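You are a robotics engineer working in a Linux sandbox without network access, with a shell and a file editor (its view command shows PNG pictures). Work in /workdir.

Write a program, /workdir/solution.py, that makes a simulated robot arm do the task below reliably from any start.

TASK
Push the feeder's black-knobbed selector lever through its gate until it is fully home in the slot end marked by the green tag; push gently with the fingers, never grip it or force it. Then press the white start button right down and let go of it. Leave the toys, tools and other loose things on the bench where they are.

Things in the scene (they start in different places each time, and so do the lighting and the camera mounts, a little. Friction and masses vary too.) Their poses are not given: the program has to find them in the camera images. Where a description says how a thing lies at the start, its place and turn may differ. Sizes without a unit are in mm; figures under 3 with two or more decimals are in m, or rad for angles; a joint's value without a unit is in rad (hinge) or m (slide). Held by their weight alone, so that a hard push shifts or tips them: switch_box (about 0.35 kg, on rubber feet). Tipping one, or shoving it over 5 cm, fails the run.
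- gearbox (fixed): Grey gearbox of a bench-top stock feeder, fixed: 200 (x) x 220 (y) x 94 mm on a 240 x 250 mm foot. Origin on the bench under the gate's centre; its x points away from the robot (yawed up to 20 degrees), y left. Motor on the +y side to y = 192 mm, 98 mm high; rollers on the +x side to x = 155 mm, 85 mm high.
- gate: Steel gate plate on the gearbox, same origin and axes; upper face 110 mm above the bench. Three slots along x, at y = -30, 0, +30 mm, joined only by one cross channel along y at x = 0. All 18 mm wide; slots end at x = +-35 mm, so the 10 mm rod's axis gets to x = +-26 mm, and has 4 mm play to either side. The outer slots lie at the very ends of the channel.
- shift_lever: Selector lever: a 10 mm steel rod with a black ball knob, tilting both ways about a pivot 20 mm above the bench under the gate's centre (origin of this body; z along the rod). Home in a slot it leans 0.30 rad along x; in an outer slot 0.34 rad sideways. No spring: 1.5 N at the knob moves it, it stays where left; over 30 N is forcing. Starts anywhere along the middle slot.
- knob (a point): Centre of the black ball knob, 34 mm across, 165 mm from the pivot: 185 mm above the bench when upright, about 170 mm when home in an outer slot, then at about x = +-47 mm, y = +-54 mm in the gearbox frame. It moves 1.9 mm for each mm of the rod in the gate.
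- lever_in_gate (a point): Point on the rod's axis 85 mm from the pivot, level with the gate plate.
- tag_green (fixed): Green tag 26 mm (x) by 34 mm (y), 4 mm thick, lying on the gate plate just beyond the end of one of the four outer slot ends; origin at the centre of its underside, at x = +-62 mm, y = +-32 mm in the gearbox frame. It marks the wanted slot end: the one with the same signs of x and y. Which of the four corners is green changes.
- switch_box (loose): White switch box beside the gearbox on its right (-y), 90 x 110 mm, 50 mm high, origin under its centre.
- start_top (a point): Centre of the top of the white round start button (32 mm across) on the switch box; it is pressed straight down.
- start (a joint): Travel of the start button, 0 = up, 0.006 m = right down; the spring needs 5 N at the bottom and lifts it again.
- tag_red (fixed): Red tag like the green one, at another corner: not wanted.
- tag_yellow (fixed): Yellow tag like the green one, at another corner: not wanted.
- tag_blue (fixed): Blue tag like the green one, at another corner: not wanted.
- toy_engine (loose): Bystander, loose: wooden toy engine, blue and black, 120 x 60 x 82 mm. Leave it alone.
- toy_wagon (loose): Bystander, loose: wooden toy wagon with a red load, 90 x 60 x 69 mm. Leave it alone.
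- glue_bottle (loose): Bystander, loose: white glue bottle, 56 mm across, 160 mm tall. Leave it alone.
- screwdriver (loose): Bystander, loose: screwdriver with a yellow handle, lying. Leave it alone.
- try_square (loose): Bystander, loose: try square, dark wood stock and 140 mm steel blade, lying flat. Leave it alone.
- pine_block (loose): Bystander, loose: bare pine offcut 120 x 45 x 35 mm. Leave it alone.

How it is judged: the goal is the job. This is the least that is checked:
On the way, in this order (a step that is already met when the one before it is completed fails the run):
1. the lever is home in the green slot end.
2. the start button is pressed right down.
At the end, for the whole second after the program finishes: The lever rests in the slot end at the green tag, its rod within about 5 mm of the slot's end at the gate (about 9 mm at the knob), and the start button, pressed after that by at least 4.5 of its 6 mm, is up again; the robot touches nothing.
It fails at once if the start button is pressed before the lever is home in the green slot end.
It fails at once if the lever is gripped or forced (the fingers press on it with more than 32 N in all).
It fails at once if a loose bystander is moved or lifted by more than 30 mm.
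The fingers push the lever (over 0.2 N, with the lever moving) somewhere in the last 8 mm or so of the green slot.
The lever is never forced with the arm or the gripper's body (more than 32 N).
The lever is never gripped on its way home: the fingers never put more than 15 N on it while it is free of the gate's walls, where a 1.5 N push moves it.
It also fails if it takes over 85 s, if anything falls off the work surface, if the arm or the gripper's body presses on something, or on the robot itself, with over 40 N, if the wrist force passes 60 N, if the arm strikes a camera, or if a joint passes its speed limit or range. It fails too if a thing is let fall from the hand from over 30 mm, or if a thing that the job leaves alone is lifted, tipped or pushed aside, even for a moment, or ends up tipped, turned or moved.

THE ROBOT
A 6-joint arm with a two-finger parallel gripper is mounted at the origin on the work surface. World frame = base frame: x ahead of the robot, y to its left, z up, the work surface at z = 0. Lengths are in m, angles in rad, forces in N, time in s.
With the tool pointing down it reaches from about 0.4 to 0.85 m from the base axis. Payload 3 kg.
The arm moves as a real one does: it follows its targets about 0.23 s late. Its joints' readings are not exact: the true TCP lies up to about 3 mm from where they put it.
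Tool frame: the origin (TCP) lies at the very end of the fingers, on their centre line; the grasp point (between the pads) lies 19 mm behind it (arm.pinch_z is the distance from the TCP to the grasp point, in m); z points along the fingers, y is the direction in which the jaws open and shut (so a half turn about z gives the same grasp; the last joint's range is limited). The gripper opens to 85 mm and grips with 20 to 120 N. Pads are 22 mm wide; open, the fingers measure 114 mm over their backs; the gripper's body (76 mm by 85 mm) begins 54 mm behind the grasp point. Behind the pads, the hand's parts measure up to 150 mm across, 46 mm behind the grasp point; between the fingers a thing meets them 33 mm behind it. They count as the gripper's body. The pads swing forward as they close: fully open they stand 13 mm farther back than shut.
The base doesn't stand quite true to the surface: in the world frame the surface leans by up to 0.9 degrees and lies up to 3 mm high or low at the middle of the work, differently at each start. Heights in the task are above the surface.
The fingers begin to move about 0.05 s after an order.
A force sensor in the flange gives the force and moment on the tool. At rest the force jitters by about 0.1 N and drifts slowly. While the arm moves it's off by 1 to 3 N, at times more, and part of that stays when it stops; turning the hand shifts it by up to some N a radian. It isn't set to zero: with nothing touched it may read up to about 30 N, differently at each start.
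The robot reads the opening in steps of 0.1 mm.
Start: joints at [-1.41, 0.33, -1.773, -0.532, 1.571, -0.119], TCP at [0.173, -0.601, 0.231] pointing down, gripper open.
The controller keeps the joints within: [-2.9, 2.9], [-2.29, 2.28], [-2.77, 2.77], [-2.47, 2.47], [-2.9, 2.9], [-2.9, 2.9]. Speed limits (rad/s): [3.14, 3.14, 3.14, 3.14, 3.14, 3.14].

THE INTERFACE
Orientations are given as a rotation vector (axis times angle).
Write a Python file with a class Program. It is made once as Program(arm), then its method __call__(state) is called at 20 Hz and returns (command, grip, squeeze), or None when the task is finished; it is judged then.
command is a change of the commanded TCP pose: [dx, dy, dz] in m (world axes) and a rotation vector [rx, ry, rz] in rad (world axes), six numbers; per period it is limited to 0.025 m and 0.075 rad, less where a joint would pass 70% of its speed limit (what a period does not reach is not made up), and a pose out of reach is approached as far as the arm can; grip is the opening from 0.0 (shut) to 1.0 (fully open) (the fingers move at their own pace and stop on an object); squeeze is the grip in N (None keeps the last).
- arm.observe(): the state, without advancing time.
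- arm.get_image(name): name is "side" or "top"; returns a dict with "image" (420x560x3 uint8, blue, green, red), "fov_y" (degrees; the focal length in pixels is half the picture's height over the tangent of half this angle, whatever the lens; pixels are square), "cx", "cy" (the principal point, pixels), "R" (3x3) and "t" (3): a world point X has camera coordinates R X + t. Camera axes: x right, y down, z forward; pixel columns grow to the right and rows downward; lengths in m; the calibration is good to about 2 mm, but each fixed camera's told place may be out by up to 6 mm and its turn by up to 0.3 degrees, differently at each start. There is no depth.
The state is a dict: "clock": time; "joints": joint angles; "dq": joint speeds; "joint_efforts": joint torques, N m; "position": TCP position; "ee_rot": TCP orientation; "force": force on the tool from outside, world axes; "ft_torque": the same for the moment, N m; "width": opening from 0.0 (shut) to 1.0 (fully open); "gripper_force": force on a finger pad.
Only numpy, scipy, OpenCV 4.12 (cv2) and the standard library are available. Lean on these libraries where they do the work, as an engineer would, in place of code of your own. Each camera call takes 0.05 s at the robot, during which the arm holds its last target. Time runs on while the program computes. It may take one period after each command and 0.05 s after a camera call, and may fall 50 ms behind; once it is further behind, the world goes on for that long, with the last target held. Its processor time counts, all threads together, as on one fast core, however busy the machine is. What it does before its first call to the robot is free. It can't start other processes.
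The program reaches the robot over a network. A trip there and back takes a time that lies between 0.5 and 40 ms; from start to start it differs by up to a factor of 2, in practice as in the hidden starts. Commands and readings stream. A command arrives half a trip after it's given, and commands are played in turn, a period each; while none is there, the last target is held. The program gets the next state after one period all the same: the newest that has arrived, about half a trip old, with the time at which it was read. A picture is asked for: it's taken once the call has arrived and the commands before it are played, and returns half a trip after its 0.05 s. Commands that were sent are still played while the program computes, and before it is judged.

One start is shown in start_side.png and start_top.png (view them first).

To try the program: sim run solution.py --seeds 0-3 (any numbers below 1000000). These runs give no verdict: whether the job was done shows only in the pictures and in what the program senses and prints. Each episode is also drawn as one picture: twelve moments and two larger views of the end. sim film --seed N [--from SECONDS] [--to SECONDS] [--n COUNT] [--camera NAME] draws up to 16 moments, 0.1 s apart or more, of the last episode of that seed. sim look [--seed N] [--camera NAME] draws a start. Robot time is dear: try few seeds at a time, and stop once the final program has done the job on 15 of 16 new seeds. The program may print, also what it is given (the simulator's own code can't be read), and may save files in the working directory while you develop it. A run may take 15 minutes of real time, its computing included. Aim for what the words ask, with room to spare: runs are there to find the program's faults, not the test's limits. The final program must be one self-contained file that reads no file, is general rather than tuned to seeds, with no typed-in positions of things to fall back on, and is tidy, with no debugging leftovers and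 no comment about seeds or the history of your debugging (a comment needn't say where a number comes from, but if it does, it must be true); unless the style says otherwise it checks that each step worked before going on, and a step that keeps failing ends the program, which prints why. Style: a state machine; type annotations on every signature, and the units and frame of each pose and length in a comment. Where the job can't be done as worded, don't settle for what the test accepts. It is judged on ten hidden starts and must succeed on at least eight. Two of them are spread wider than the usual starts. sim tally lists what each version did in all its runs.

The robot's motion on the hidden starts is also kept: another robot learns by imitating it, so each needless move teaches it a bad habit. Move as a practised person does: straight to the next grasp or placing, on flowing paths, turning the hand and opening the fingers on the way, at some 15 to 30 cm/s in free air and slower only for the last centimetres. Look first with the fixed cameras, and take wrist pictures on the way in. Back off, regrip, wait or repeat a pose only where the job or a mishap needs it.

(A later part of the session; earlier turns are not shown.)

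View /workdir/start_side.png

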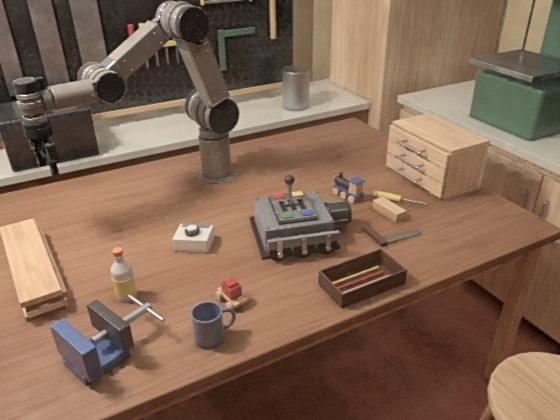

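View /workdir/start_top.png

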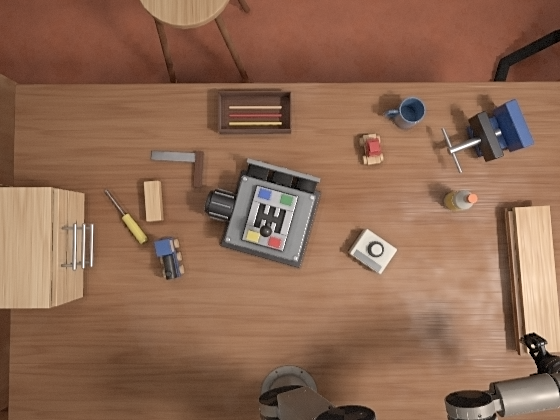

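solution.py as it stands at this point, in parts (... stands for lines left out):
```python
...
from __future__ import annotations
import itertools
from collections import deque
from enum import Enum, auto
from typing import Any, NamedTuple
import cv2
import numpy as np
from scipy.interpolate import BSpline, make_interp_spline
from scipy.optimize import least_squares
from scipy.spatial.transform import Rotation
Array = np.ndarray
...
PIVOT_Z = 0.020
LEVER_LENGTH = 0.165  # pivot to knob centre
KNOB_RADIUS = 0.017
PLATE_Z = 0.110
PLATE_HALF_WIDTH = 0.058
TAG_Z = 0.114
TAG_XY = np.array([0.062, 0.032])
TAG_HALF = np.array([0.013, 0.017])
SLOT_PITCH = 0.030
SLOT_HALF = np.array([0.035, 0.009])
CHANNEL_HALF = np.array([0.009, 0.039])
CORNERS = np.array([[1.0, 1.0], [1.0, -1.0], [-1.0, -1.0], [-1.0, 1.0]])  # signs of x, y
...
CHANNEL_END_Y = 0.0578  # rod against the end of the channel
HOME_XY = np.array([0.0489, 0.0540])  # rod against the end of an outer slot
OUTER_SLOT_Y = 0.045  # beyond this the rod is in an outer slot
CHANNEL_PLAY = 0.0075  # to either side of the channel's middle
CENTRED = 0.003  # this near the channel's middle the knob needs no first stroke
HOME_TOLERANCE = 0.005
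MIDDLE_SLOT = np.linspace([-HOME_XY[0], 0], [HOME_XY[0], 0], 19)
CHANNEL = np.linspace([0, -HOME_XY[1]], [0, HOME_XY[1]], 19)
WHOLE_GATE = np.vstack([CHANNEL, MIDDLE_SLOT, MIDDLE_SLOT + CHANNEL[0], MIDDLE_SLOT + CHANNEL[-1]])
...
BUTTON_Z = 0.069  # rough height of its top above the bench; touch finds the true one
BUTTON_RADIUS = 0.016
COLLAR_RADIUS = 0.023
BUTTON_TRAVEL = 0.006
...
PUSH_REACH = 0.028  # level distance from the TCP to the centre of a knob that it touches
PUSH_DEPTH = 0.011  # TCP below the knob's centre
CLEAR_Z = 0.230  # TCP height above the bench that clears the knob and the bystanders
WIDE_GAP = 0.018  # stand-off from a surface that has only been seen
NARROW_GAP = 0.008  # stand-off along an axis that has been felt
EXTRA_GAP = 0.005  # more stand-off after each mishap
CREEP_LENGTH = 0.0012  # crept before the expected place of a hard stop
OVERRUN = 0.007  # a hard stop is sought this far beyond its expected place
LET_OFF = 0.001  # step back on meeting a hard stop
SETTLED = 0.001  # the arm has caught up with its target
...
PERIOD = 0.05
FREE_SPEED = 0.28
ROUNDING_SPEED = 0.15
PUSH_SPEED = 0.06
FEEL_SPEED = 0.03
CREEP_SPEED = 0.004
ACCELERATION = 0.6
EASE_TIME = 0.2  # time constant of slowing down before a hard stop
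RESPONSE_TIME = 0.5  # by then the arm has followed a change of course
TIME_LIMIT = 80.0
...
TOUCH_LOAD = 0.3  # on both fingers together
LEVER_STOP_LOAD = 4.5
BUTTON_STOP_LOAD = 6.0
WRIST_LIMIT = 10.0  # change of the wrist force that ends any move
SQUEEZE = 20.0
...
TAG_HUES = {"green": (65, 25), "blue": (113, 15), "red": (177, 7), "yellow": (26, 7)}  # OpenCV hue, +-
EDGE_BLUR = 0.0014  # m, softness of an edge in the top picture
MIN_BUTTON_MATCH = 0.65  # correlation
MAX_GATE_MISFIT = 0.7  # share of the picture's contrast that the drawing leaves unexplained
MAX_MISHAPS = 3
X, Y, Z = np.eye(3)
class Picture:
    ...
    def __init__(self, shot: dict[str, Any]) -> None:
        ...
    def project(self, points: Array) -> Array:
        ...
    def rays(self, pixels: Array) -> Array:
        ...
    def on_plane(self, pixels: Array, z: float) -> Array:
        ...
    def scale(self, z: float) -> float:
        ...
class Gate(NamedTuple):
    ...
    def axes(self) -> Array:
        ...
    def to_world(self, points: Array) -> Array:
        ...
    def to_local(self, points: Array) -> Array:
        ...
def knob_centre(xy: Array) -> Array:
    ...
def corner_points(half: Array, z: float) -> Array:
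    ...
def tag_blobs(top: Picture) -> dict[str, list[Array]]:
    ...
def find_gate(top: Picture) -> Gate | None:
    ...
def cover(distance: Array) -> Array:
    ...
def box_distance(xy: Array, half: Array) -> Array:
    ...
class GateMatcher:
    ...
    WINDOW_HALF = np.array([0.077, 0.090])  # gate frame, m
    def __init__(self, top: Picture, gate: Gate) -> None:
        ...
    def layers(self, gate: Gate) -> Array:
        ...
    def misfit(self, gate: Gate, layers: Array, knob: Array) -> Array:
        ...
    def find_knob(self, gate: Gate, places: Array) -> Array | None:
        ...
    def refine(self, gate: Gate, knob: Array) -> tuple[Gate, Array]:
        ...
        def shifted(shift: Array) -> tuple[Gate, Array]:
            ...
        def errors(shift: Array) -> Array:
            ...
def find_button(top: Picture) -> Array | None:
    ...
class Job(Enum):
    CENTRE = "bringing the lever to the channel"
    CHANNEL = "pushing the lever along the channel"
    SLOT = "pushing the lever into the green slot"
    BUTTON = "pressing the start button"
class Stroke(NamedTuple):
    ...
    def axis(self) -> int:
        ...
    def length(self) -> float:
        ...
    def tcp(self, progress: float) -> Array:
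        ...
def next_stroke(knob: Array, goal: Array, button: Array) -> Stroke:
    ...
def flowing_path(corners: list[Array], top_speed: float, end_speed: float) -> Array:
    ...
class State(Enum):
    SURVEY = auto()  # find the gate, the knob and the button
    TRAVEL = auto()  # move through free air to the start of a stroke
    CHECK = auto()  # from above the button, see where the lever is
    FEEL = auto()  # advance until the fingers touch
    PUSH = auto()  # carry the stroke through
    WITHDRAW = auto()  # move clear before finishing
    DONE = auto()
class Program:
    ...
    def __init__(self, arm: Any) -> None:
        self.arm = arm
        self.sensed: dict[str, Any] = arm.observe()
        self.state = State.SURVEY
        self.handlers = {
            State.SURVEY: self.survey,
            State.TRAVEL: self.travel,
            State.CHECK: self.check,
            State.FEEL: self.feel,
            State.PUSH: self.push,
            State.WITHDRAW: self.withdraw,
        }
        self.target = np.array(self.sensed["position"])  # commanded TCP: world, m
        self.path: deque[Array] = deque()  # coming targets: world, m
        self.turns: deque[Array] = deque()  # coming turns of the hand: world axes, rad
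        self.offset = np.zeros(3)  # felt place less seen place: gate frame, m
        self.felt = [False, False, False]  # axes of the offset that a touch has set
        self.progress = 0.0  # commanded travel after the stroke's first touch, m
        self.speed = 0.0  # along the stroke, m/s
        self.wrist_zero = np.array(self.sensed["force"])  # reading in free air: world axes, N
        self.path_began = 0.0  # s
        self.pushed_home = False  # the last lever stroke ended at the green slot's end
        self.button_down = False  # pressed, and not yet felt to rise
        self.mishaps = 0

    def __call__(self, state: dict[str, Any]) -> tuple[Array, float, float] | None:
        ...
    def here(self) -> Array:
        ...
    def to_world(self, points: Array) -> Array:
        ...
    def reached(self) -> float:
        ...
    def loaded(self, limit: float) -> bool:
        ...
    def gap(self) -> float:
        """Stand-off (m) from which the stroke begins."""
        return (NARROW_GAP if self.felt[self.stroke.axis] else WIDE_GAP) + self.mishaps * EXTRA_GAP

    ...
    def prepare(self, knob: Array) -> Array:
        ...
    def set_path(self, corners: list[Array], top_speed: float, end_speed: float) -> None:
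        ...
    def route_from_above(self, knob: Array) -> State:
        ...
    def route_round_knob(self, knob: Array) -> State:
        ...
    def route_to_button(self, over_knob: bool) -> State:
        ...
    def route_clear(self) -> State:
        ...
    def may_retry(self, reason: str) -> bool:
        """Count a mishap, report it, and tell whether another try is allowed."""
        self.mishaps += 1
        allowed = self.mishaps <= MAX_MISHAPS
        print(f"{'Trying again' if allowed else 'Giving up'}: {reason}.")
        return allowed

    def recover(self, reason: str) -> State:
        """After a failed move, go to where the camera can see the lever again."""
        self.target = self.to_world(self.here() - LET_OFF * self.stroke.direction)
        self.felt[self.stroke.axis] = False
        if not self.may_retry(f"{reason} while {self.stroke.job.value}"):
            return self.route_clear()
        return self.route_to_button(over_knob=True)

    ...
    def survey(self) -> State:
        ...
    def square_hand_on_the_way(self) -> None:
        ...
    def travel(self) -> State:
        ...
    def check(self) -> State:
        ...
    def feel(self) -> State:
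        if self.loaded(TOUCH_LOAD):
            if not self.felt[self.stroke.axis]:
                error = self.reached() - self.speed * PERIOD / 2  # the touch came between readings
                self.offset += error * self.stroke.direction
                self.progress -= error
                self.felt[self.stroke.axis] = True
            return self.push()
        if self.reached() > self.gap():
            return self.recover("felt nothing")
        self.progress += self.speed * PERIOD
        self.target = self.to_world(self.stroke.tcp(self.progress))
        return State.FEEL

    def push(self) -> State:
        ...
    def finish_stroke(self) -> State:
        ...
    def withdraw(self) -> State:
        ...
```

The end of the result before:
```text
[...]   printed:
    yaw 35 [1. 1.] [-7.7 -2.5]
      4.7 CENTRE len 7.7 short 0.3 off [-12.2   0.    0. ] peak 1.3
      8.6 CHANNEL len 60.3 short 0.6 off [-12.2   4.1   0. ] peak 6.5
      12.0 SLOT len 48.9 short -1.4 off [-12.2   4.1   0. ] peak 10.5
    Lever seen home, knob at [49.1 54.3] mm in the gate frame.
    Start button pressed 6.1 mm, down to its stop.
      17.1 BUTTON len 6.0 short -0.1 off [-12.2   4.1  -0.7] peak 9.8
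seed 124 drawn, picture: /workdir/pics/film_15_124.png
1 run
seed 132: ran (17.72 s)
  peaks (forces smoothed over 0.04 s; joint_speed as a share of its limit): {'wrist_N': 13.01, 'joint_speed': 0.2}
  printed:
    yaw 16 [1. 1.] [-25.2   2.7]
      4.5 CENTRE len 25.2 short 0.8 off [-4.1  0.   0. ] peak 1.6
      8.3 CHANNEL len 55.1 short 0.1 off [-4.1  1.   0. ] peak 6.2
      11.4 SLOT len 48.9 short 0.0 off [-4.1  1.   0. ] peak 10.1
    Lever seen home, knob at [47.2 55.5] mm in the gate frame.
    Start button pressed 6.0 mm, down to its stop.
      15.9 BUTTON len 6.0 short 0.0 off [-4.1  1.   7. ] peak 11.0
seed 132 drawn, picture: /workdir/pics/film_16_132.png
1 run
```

```bash
cd /workdir; cat solution.py wrap.txt > fault.py; cat >> fault.py <<'E'
_r=GateMatcher.refine
def _bad(self,g,k):
    g,k=_r(self,g,k); return g,k-[0.012*np.sign(k[0]),0]
GateMatcher.refine=_bad
E
sim run fault.py --seeds 2
```

View /workdir/pics/film_16_132.png

```text
seed 2: stopped at 19.77 s: the force at the wrist passed 60 N (19.77 s)
  peaks (forces smoothed over 0.04 s; joint_speed as a share of its limit): {'wrist_N': 60.93, 'joint_speed': 0.28}
  printed:
    yaw -38 [ 1. -1.] [23.7  0.1]
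      4.5 CENTRE len 23.7 short 0.4 off [7.9 0.  0. ] peak 2.2
    Trying again: blocked 46 mm short while pushing the lever along the channel.
      6.7 CHANNEL len 57.9 short 46.4 off [ 7.9 -3.9  0. ] peak 20.3
    peak 1.5
      17.4 CHANNEL len 45.0 short -2.4 off [ 7.9 -4.2  0. ] peak 7.7
    Trying again: blocked 11 mm short while pushing the lever into the green slot.
      19.7 SLOT len 48.9 short 11.1 off [ 7.9 -4.2  0. ] 
seed 2 drawn, picture: /workdir/pics/film_17_2.png
1 run
```

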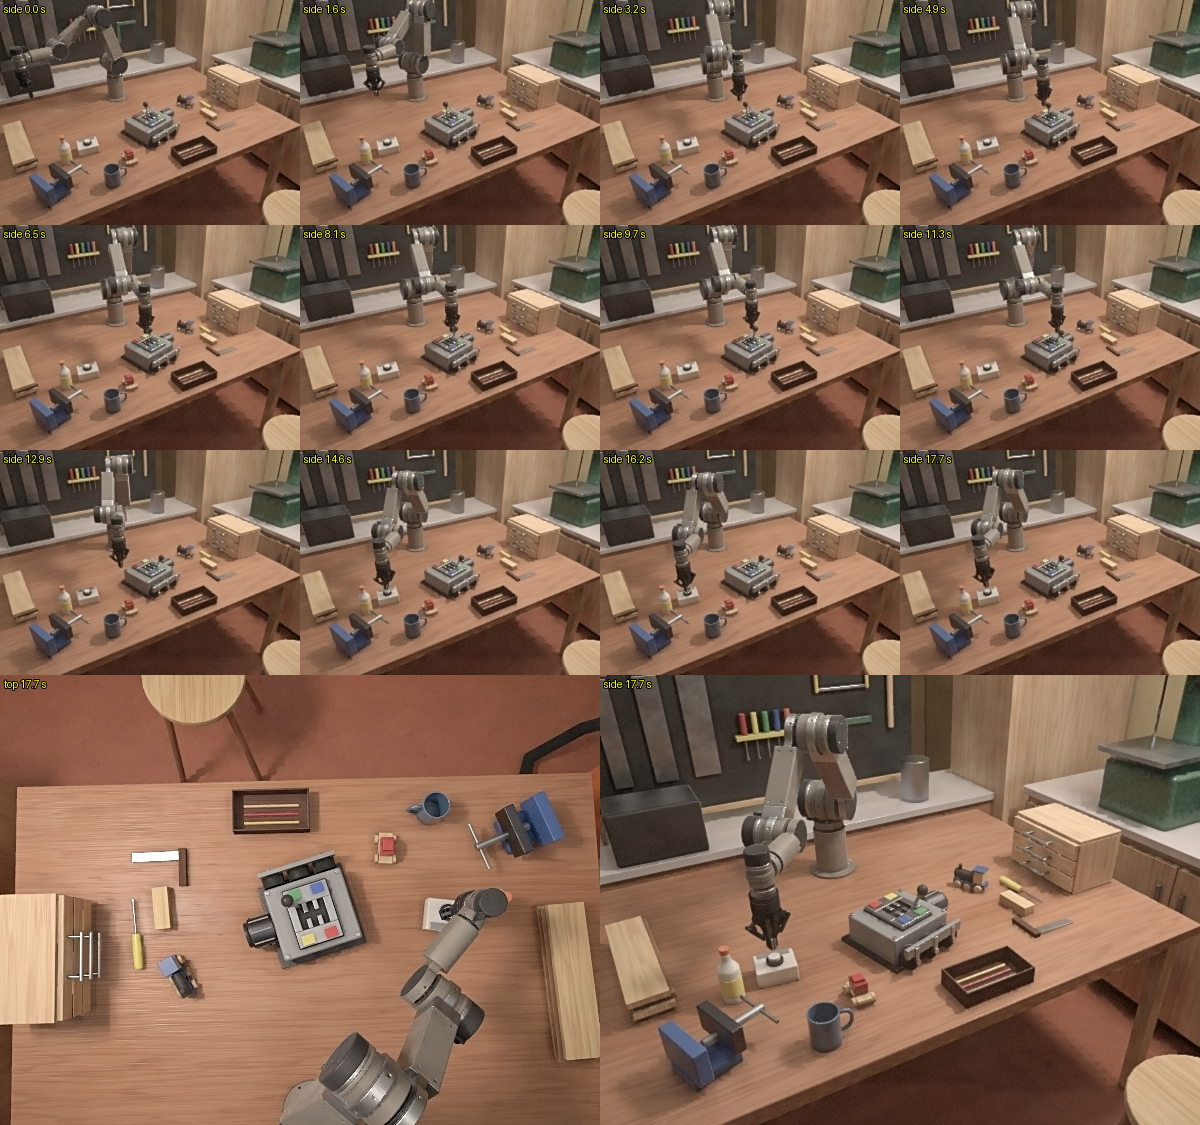

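```bash
cd /workdir; python3 - <<'E'
s=open('solution.py').read()
def rep(a,b):
    global s
    assert s.count(a)==1,a
    s=s.replace(a,b)
rep("        self.felt[self.stroke.axis] = False\n","")
rep("        self.mishaps += 1\n","        self.mishaps += 1\n        self.felt.clear()  # any earlier touch may have been the cause\n")
rep("self.felt = [False, False, False]  #","self.felt: set[int] = set()  #")
rep("NARROW_GAP if self.felt[self.stroke.axis] else","NARROW_GAP if self.stroke.axis in self.felt else")
rep("if not self.felt[self.stroke.axis]:","if self.stroke.axis not in self.felt:")
rep("self.felt[self.stroke.axis] = True","self.felt.add(self.stroke.axis)")
open('solution.py','w').write(s)
E
tail -4 fault.py > f.txt; cat solution.py wrap.txt f.txt > fault.py; sim run fault.py --seeds 2; sed -n '/^class State/,$p' solution.py
```

```text
seed 2: ran (28.32 s)
  peaks (forces smoothed over 0.04 s; joint_speed as a share of its limit): {'wrist_N': 22.14, 'joint_speed': 0.28}
  printed:
    yaw -38 [ 1. -1.] [23.7  0.1]
      4.5 CENTRE len 23.7 short 0.4 off [7.9 0.  0. ] peak 2.2
    Trying again: blocked 46 mm short while pushing the lever along the channel.
      6.7 CHANNEL len 57.9 short 46.4 off [ 7.9 -3.9  0. ] peak 20.3
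      14.1 CENTRE len 10.0 short 0.6 off [-4.5 -3.9  0. ] peak 1.5
      18.4 CHANNEL len 45.0 short -2.4 off [-4.5 -4.2  0. ] peak 7.8
      21.9 SLOT len 48.9 short -0.9 off [-4.5 -4.2  0. ] peak 9.8
    Lever seen home, knob at [ 49.1 -56.5] mm in the gate frame.
    Start button pressed 6.1 mm, down to its stop.
      26.5 BUTTON len 6.0 short -0.1 off [-4.5 -4.2 -1.5] peak 13.3
seed 2 drawn, picture: /workdir/pics/film_18_2.png
1 run
class State(Enum):
    SURVEY = auto()  # find the gate, the knob and the button
    TRAVEL = auto()  # move through free air to the start of a stroke
    CHECK = auto()  # from above the button, see where the lever is
    FEEL = auto()  # advance until the fingers touch
    PUSH = auto()  # carry the stroke through
    WITHDRAW = auto()  # move clear before finishing
    DONE = auto()


class Program:
    """Each state's handler moves the target by one period and returns the next state."""

    gate: Gate
    button: Array  # centre of its top: gate frame, m
    stroke: Stroke

    def __init__(self, arm: Any) -> None:
        self.arm = arm
        self.sensed: dict[str, Any] = arm.observe()
        self.state = State.SURVEY
        self.handlers = {
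            State.SURVEY: self.survey,
            State.TRAVEL: self.travel,
            State.CHECK: self.check,
            State.FEEL: self.feel,
            State.PUSH: self.push,
            State.WITHDRAW: self.withdraw,
        }
        self.target = np.array(self.sensed["position"])  # commanded TCP: world, m
        self.path: deque[Array] = deque()  # coming targets: world, m
        self.turns: deque[Array] = deque()  # coming turns of the hand: world axes, rad
        self.offset = np.zeros(3)  # felt place less seen place: gate frame, m
        self.felt: set[int] = set()  # axes of the offset that a touch has set
        self.progress = 0.0  # commanded travel after the stroke's first touch, m
        self.speed = 0.0  # along the stroke, m/s
        self.wrist_zero = np.array(self.sensed["force"])  # reading in free air: world axes, N
        self.path_began = 0.0  # s
        self.pushed_home = False  # the last lever stroke ended at the green slot's end
        self.button_down = False  # pressed, and not yet felt to rise
        self.mishaps = 0

    def __call__(self, state: dict[str, Any]) -> tuple[Array, float, float] | None:
        self.sensed = state
        if state["clock"] > TIME_LIMIT:
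            print("Giving up: out of time.")
            return None
        before = self.target
        self.state = self.handlers[self.state]()
        if self.state is State.DONE:
            return None
        turn = self.turns.popleft() if self.turns else np.zeros(3)
        return np.concatenate([self.target - before, turn]), 0.0, SQUEEZE

    # Readings and frames

    def here(self) -> Array:
        """Measured TCP (gate frame as corrected by touch, m)."""
        return self.gate.to_local(self.sensed["position"]) - self.offset

    def to_world(self, points: Array) -> Array:
        """Gate frame as corrected by touch to world, m."""
        return self.gate.to_world(points + self.offset)

    def reached(self) -> float:
        """Measured travel (m) past the place of the stroke's first touch."""
        return float((self.here() - self.stroke.tcp(0.0)) @ self.stroke.direction)

    def loaded(self, limit: float) -> bool:
        """Whether the two fingers bear more than `limit` N, or the wrist feels a collision."""
        wrist = np.linalg.norm(self.sensed["force"] - self.wrist_zero)
        return 2 * self.sensed["gripper_force"] > limit or wrist > WRIST_LIMIT

    def gap(self) -> float:
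        """Stand-off (m) from which the stroke begins."""
        return (NARROW_GAP if self.stroke.axis in self.felt else WIDE_GAP) + self.mishaps * EXTRA_GAP

    # Routes (corners in the gate frame, m)

    def prepare(self, knob: Array) -> Array:
        """Choose the stroke for the knob's x, y and return its stand-off point."""
        self.stroke = next_stroke(knob, self.gate.goal, self.button)
        self.progress = -self.gap()
        # A short stroke is met slowly, so that the lagging arm does not run past its end.
        self.speed = float(np.clip(self.stroke.length / RESPONSE_TIME, FEEL_SPEED / 2, FEEL_SPEED))
        return self.stroke.tcp(self.progress)

    def set_path(self, corners: list[Array], top_speed: float, end_speed: float) -> None:
        start = self.gate.to_local(self.target) - self.offset
        self.path = deque(self.to_world(flowing_path([start, *corners], top_speed, end_speed)))
        self.path_began = self.sensed["clock"]

    def route_from_above(self, knob: Array) -> State:
        """Cross over the bench and come down beside the knob."""
        stand_off, here = self.prepare(knob), self.here()
        low = here[2] < CLEAR_Z - WIDE_GAP
        lifted, above = np.append(here[:2], CLEAR_Z), np.append(stand_off[:2], CLEAR_Z)
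        lead_in = 0.10 * (above - lifted) / np.linalg.norm(above - lifted)
        corners = [above - lead_in, above, stand_off]
        self.set_path([lifted, *corners] if low else corners, FREE_SPEED, self.speed)
        return State.TRAVEL

    def route_round_knob(self, knob: Array) -> State:
        """Swing a quarter of the way round the knob, from the last push to the next."""
        back = -self.stroke.direction
        stand_off = self.prepare(knob)
        out = -self.stroke.direction
        corners = [self.here() + 0.012 * back + 0.004 * out,
                   stand_off + (PUSH_REACH + 0.010) * back,
                   stand_off + 0.008 * out,
                   stand_off]
        self.set_path(corners, ROUNDING_SPEED, self.speed)
        return State.TRAVEL

    def route_to_button(self, over_knob: bool) -> State:
        """Leave the knob, past it or over it, and come down above the button."""
        away = self.here() - 0.020 * self.stroke.direction
        stand_off = self.prepare(self.gate.goal * HOME_XY)
        corners = [away, np.append(away[:2], CLEAR_Z)] if over_knob else [away]
        corners.append(corners[-1] - 0.040 * Y)
        above = np.append(stand_off[:2], corners[-1][2])
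        self.set_path([*corners, above, stand_off + 0.020 * Z, stand_off], FREE_SPEED, self.speed)
        return State.TRAVEL

    def route_clear(self) -> State:
        """Back straight away from whatever the fingers were pushing."""
        here, back = self.here(), -self.stroke.direction
        self.set_path([here + 0.015 * back, here + 0.030 * back], ROUNDING_SPEED, 0.0)
        return State.WITHDRAW

    def may_retry(self, reason: str) -> bool:
        """Count a mishap, report it, and tell whether another try is allowed."""
        self.mishaps += 1
        self.felt.clear()  # any earlier touch may have been the cause
        allowed = self.mishaps <= MAX_MISHAPS
        print(f"{'Trying again' if allowed else 'Giving up'}: {reason}.")
        return allowed

    def recover(self, reason: str) -> State:
        """After a failed move, go to where the camera can see the lever again."""
        self.target = self.to_world(self.here() - LET_OFF * self.stroke.direction)
        if not self.may_retry(f"{reason} while {self.stroke.job.value}"):
            return self.route_clear()
        return self.route_to_button(over_knob=True)

    # States

    def survey(self) -> State:
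        top = Picture(self.arm.get_image("top"))
        gate, button = find_gate(top), find_button(top)
        missing = "gate" if gate is None else "start button" if button is None else "knob"
        if gate is not None and button is not None:
            matcher = GateMatcher(top, gate)
            knob = matcher.find_knob(gate, MIDDLE_SLOT)
            if knob is not None:
                self.gate, knob = matcher.refine(gate, knob)
                self.button = self.gate.to_local(button)
                self.route_from_above(knob)
                self.square_hand_on_the_way()
                return State.TRAVEL
        return State.SURVEY if self.may_retry(f"the camera does not show the {missing}") else State.DONE

    def square_hand_on_the_way(self) -> None:
        """Turn the hand, over most of the path, until the fingers' flats face along the gate."""
        wanted = Rotation.from_euler("xz", [np.pi, self.gate.yaw])  # tool in the world
        turn = (wanted * Rotation.from_rotvec(self.sensed["ee_rot"]).inv()).as_rotvec()
        share = (1 - np.cos(np.linspace(0, np.pi, int(0.85 * len(self.path))))) / 2
        self.turns = deque(np.outer(np.diff(share), turn))

    def travel(self) -> State:
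        if self.sensed["clock"] > self.path_began + RESPONSE_TIME:
            if self.loaded(TOUCH_LOAD):
                return self.recover("touched something on the way")
            self.wrist_zero += 0.2 * (self.sensed["force"] - self.wrist_zero)
        self.target = self.path.popleft()
        if self.path:
            return State.TRAVEL
        return State.CHECK if self.stroke.job is Job.BUTTON else State.FEEL

    def check(self) -> State:
        top = Picture(self.arm.get_image("top"))
        knob = GateMatcher(top, self.gate).find_knob(self.gate, WHOLE_GATE)
        if knob is None:
            return State.CHECK if self.may_retry("the camera does not show the knob") else State.DONE
        if next_stroke(knob, self.gate.goal, self.button).job is Job.BUTTON:
            print(f"Lever seen home, knob at {np.round(1000 * knob, 1)} mm in the gate frame.")
            return self.feel()
        if self.pushed_home and not self.may_retry("the lever felt home but is not seen there"):
            return State.DONE
        self.pushed_home = False
        return self.route_from_above(knob)

    def feel(self) -> State:
        if self.loaded(TOUCH_LOAD):
            if self.stroke.axis not in self.felt:
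                error = self.reached() - self.speed * PERIOD / 2  # the touch came between readings
                self.offset += error * self.stroke.direction
                self.progress -= error
                self.felt.add(self.stroke.axis)
            return self.push()
        if self.reached() > self.gap():
            return self.recover("felt nothing")
        self.progress += self.speed * PERIOD
        self.target = self.to_world(self.stroke.tcp(self.progress))
        return State.FEEL

    def push(self) -> State:
        stroke = self.stroke
        short = stroke.length - self.reached()  # m still to go
        if self.loaded(BUTTON_STOP_LOAD if stroke.job is Job.BUTTON else LEVER_STOP_LOAD):
            tolerance = SETTLED if stroke.job is Job.BUTTON else HOME_TOLERANCE
            if stroke.job is Job.CENTRE or short > tolerance:
                return self.recover(f"blocked {1000 * short:.0f} mm short")
            return self.finish_stroke()
        left = stroke.length - self.progress  # m still to command
        if stroke.job is Job.CENTRE:
            if short < SETTLED:
                return self.finish_stroke()
            left += SETTLED  # negative if the target had run on before the touch was felt
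            allowed = min(np.sqrt(ACCELERATION * abs(left)), left / PERIOD)
        else:
            if short < -OVERRUN:
                return self.recover("met no end stop")
            allowed = max(CREEP_SPEED, (left - CREEP_LENGTH) / EASE_TIME)
        self.speed = min(max(self.speed, 0.0) + ACCELERATION * PERIOD / 2, PUSH_SPEED, allowed)
        self.progress += self.speed * PERIOD
        self.target = self.to_world(stroke.tcp(self.progress))
        return State.PUSH

    def finish_stroke(self) -> State:
        """Let off at once, and set out for what comes next."""
        self.target = self.to_world(self.here() - LET_OFF * self.stroke.direction)
        if self.stroke.job is Job.BUTTON:
            print(f"Start button pressed {1000 * self.reached():.1f} mm, down to its stop.")
            self.button_down = True
            return self.route_clear()
        if self.stroke.job is Job.SLOT:
            self.pushed_home = True
            return self.route_to_button(over_knob=False)
        return self.route_round_knob(self.stroke.end[:2])

    def withdraw(self) -> State:
        if self.loaded(TOUCH_LOAD) and self.reached() < BUTTON_TRAVEL - LET_OFF:
            self.button_down = False  # it follows the fingers up
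        if self.path:
            self.target = self.path.popleft()
            return State.WITHDRAW
        if self.button_down:
            print("The start button was not felt to spring back.")
        if self.loaded(TOUCH_LOAD):
            print("The fingers still touch something after backing away.")
        return State.DONE
```

```bash
cd /workdir; sim run solution.py --seeds 500-507
```

```text
seed 500: ran (17.57 s)
  peaks (forces smoothed over 0.04 s; joint_speed as a share of its limit): {'wrist_N': 14.85, 'joint_speed': 0.2}
  printed:
    Lever seen home, knob at [ 48.1 -53.8] mm in the gate frame.
    Start button pressed 6.5 mm, down to its stop.
seed 501: ran (18.02 s)
  peaks (forces smoothed over 0.04 s; joint_speed as a share of its limit): {'wrist_N': 12.74, 'joint_speed': 0.21}
  printed:
    Lever seen home, knob at [-48.5 -53.6] mm in the gate frame.
    Start button pressed 6.0 mm, down to its stop.
seed 502: ran (18.63 s)
  peaks (forces smoothed over 0.04 s; joint_speed as a share of its limit): {'wrist_N': 14.28, 'joint_speed': 0.21}
  printed:
    Lever seen home, knob at [-48.4  53.7] mm in the gate frame.
    Start button pressed 6.4 mm, down to its stop.
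seed 503: ran (17.93 s)
  peaks (forces smoothed over 0.04 s; joint_speed as a share of its limit): {'wrist_N': 13.18, 'joint_speed': 0.19}
  printed:
    Lever seen home, knob at [ 48.8 -54.5] mm in the gate frame.
    Start button pressed 5.9 mm, down to its stop.
seed 504: ran (17.88 s)
  peaks (forces smoothed over 0.04 s; joint_speed as a share of its limit): {'wrist_N': 13.35, 'joint_speed': 0.17}
  printed:
    Lever seen home, knob at [-49.   54.6] mm in the gate frame.
    Start button pressed 6.1 mm, down to its stop.
seed 505: ran (18.82 s)
  peaks (forces smoothed over 0.04 s; joint_speed as a share of its limit): {'wrist_N': 12.7, 'joint_speed': 0.18}
  printed:
    Lever seen home, knob at [-49.4  54.6] mm in the gate frame.
    Start button pressed 6.0 mm, down to its stop.
seed 506: ran (16.42 s)
  peaks (forces smoothed over 0.04 s; joint_speed as a share of its limit): {'wrist_N': 13.57, 'joint_speed': 0.19}
  printed:
    Lever seen home, knob at [-47.7  54.9] mm in the gate frame.
    Start button pressed 6.2 mm, down to its stop.
seed 507: ran (18.87 s)
  peaks (forces smoothed over 0.04 s; joint_speed as a share of its limit): {'wrist_N': 12.3, 'joint_speed': 0.18}
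  printed:
    Lever seen home, knob at [-49.2 -54.8] mm in the gate frame.
    Start button pressed 6.2 mm, down to its stop.
seed 500 drawn, picture: /workdir/pics/film_26_500.png
seed 501 drawn, picture: /workdir/pics/film_26_501.png
seed 502 drawn, picture: /workdir/pics/film_26_502.png
seed 503 drawn, picture: /workdir/pics/film_26_503.png
seed 504 drawn, picture: /workdir/pics/film_26_504.png
seed 505 drawn, picture: /workdir/pics/film_26_505.png
seed 506 drawn, picture: /workdir/pics/film_26_506.png
seed 507 drawn, picture: /workdir/pics/film_26_507.png
8 run
```

```bash
cd /workdir; sim run solution.py --seeds 508-515 | grep -v drawn; sim tally; python3 -c "
import cv2,glob,numpy as np
I=[cv2.resize(cv2.imread(glob.glob(f'pics/film_*_{s}.png')[0])[790:1030,190:530],None,fx=1.4,fy=1.4,interpolation=cv2.INTER_CUBIC) for s in range(500,516)]
cv2.imwrite('pics/z.png',np.vstack([np.hstack(I[i:i+4]) for i in range(0,16,4)]))"
```

View /workdir/pics/z.png

```text
seed 508: ran (17.57 s)
  peaks (forces smoothed over 0.04 s; joint_speed as a share of its limit): {'wrist_N': 16.57, 'joint_speed': 0.18}
  printed:
    Lever seen home, knob at [ 47.4 -54.5] mm in the gate frame.
    Start button pressed 6.1 mm, down to its stop.
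seed 509: ran (18.82 s)
  peaks (forces smoothed over 0.04 s; joint_speed as a share of its limit): {'wrist_N': 14.99, 'joint_speed': 0.23}
  printed:
    Lever seen home, knob at [47.6 53.5] mm in the gate frame.
    Start button pressed 6.3 mm, down to its stop.
seed 510: ran (18.57 s)
  peaks (forces smoothed over 0.04 s; joint_speed as a share of its limit): {'wrist_N': 14.69, 'joint_speed': 0.2}
  printed:
    Lever seen home, knob at [ 47.8 -55.2] mm in the gate frame.
    Start button pressed 6.4 mm, down to its stop.
seed 511: ran (18.77 s)
  peaks (forces smoothed over 0.04 s; joint_speed as a share of its limit): {'wrist_N': 14.63, 'joint_speed': 0.18}
  printed:
    Lever seen home, knob at [48.2 53.9] mm in the gate frame.
    Start button pressed 6.5 mm, down to its stop.
seed 512: ran (17.68 s, 0.05 s of it while the program computed)
  peaks (forces smoothed over 0.04 s; joint_speed as a share of its limit): {'wrist_N': 15.17, 'joint_speed': 0.22}
  printed:
    Lever seen home, knob at [-48.5 -54. ] mm in the gate frame.
    Start button pressed 6.2 mm, down to its stop.
seed 513: ran (18.06 s)
  peaks (forces smoothed over 0.04 s; joint_speed as a share of its limit): {'wrist_N': 16.15, 'joint_speed': 0.18}
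  printed:
    Lever seen home, knob at [ 47.5 -54. ] mm in the gate frame.
    Start button pressed 6.4 mm, down to its stop.
seed 514: ran (18.07 s)
  peaks (forces smoothed over 0.04 s; joint_speed as a share of its limit): {'wrist_N': 16.34, 'joint_speed': 0.19}
  printed:
    Lever seen home, knob at [46.5 54.7] mm in the gate frame.
    Start button pressed 6.2 mm, down to its stop.
seed 515: ran (17.32 s)
  peaks (forces smoothed over 0.04 s; joint_speed as a share of its limit): {'wrist_N': 15.42, 'joint_speed': 0.2}
  printed:
    Lever seen home, knob at [-49.2 -54.6] mm in the gate frame.
    Start button pressed 6.0 mm, down to its stop.
8 run
version 1, grab.py: 6 runs, on seeds 0-5; peak wrist force 0 N, highest fall 0 mm, largest shift of a thing to be left alone 0 mm
version 2, exp.py: 2 runs, on seeds 3,5; peak wrist force 54 N, highest fall 0 mm, largest shift of a thing to be left alone 0 mm
version 3, dbg.py: 4 runs, on seeds 0-3; peak wrist force 16 N, highest fall 0 mm, largest shift of a thing to be left alone 0 mm
version 4, dbg.py: 4 runs, on seeds 3,104,124,132; peak wrist force 20 N, highest fall 0 mm, largest shift of a thing to be left alone 0 mm
version 5, fault.py: 1 runs, on seeds 2; peak wrist force 61 N, highest fall 0 mm, largest shift of a thing to be left alone 0 mm
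version 6, fault.py: 1 runs, on seeds 2; peak wrist force 22 N, highest fall 0 mm, largest shift of a thing to be left alone 0 mm
version 7, solution.py as it stands: 16 runs, on seeds 500-515; peak wrist force 17 N, highest fall 0 mm, largest shift of a thing to be left alone 0 mm
```

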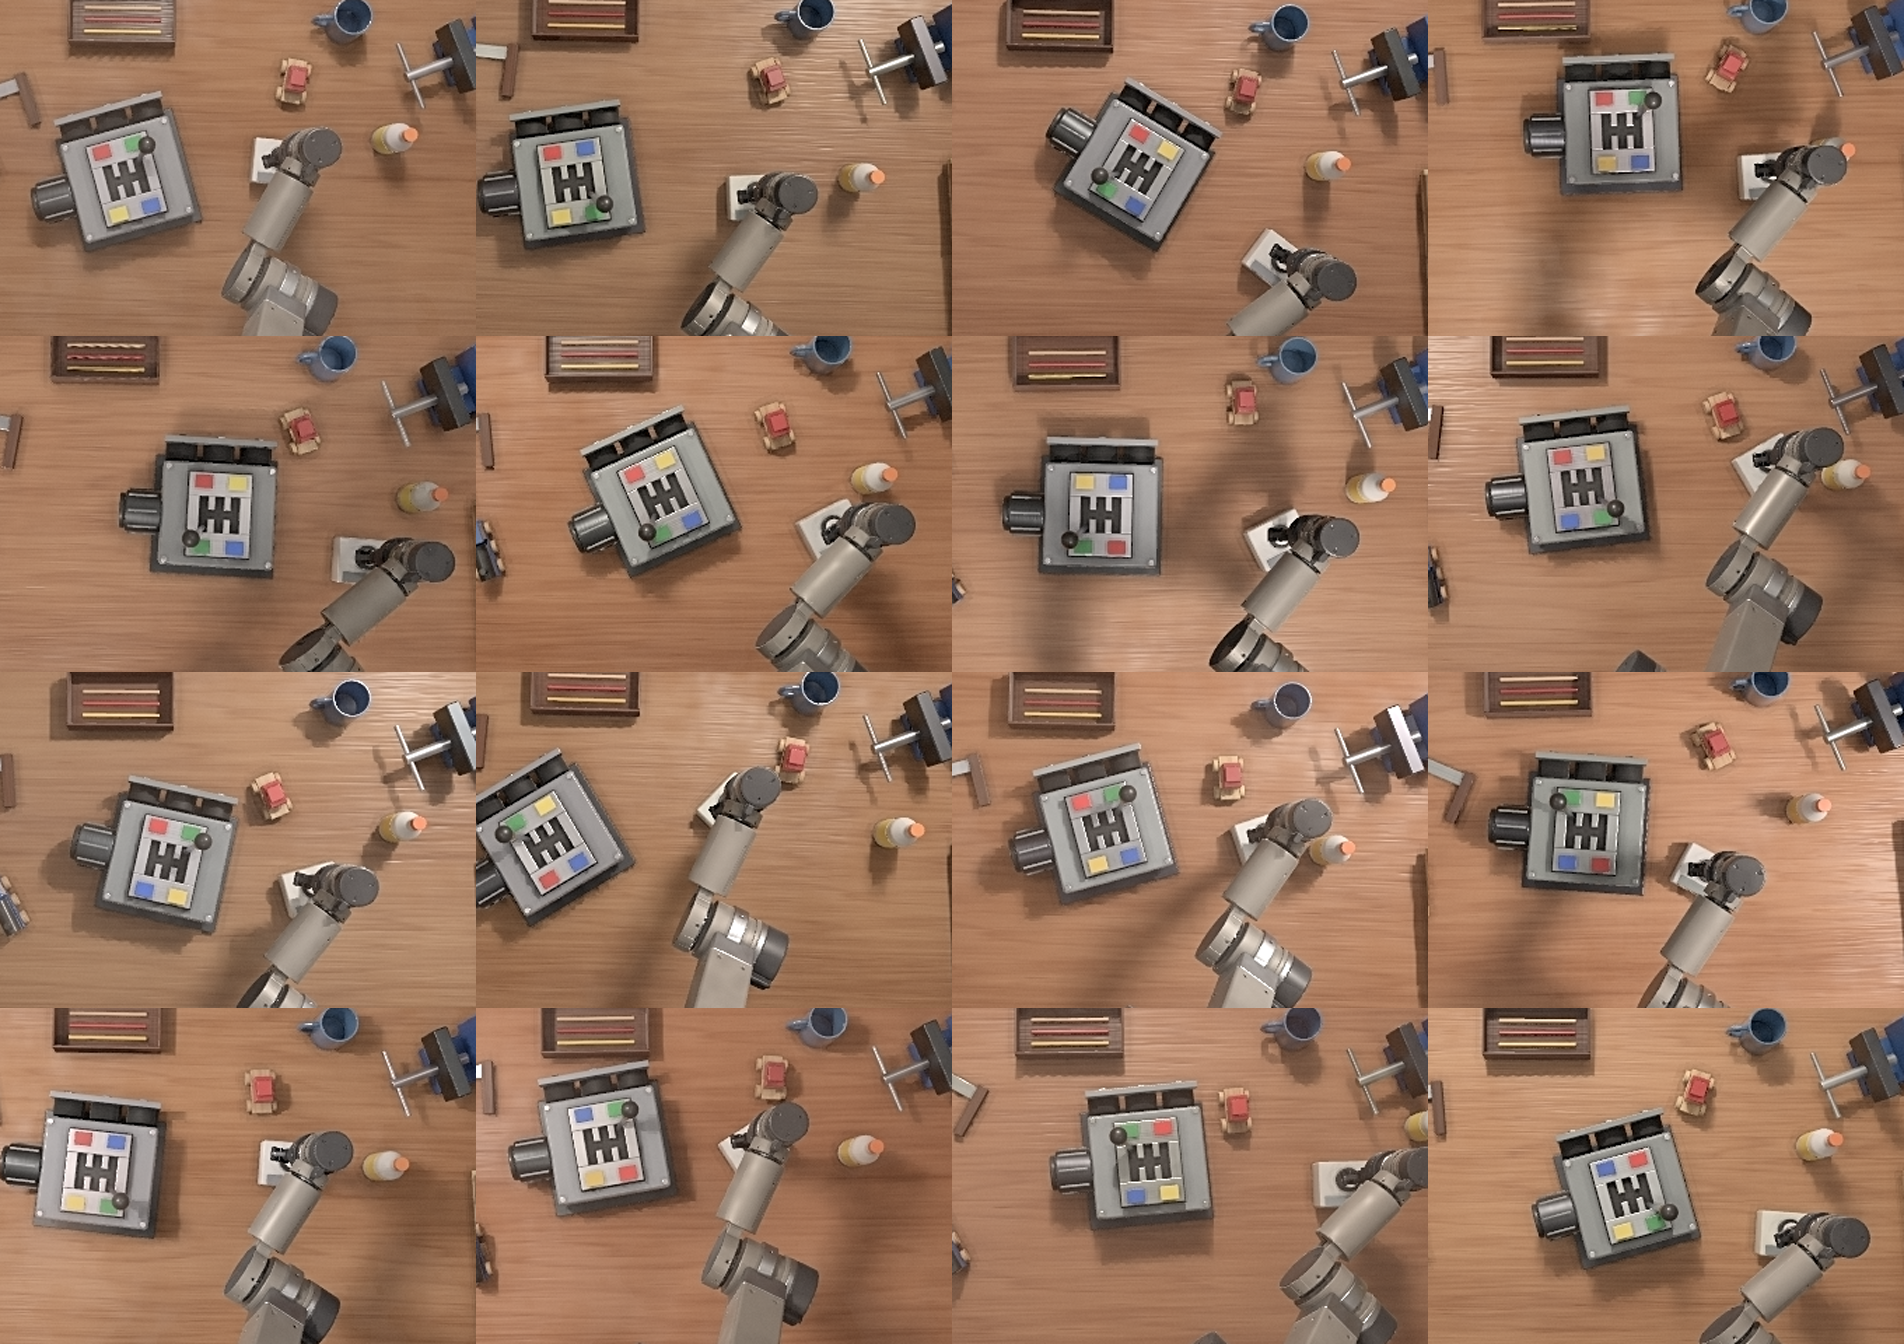

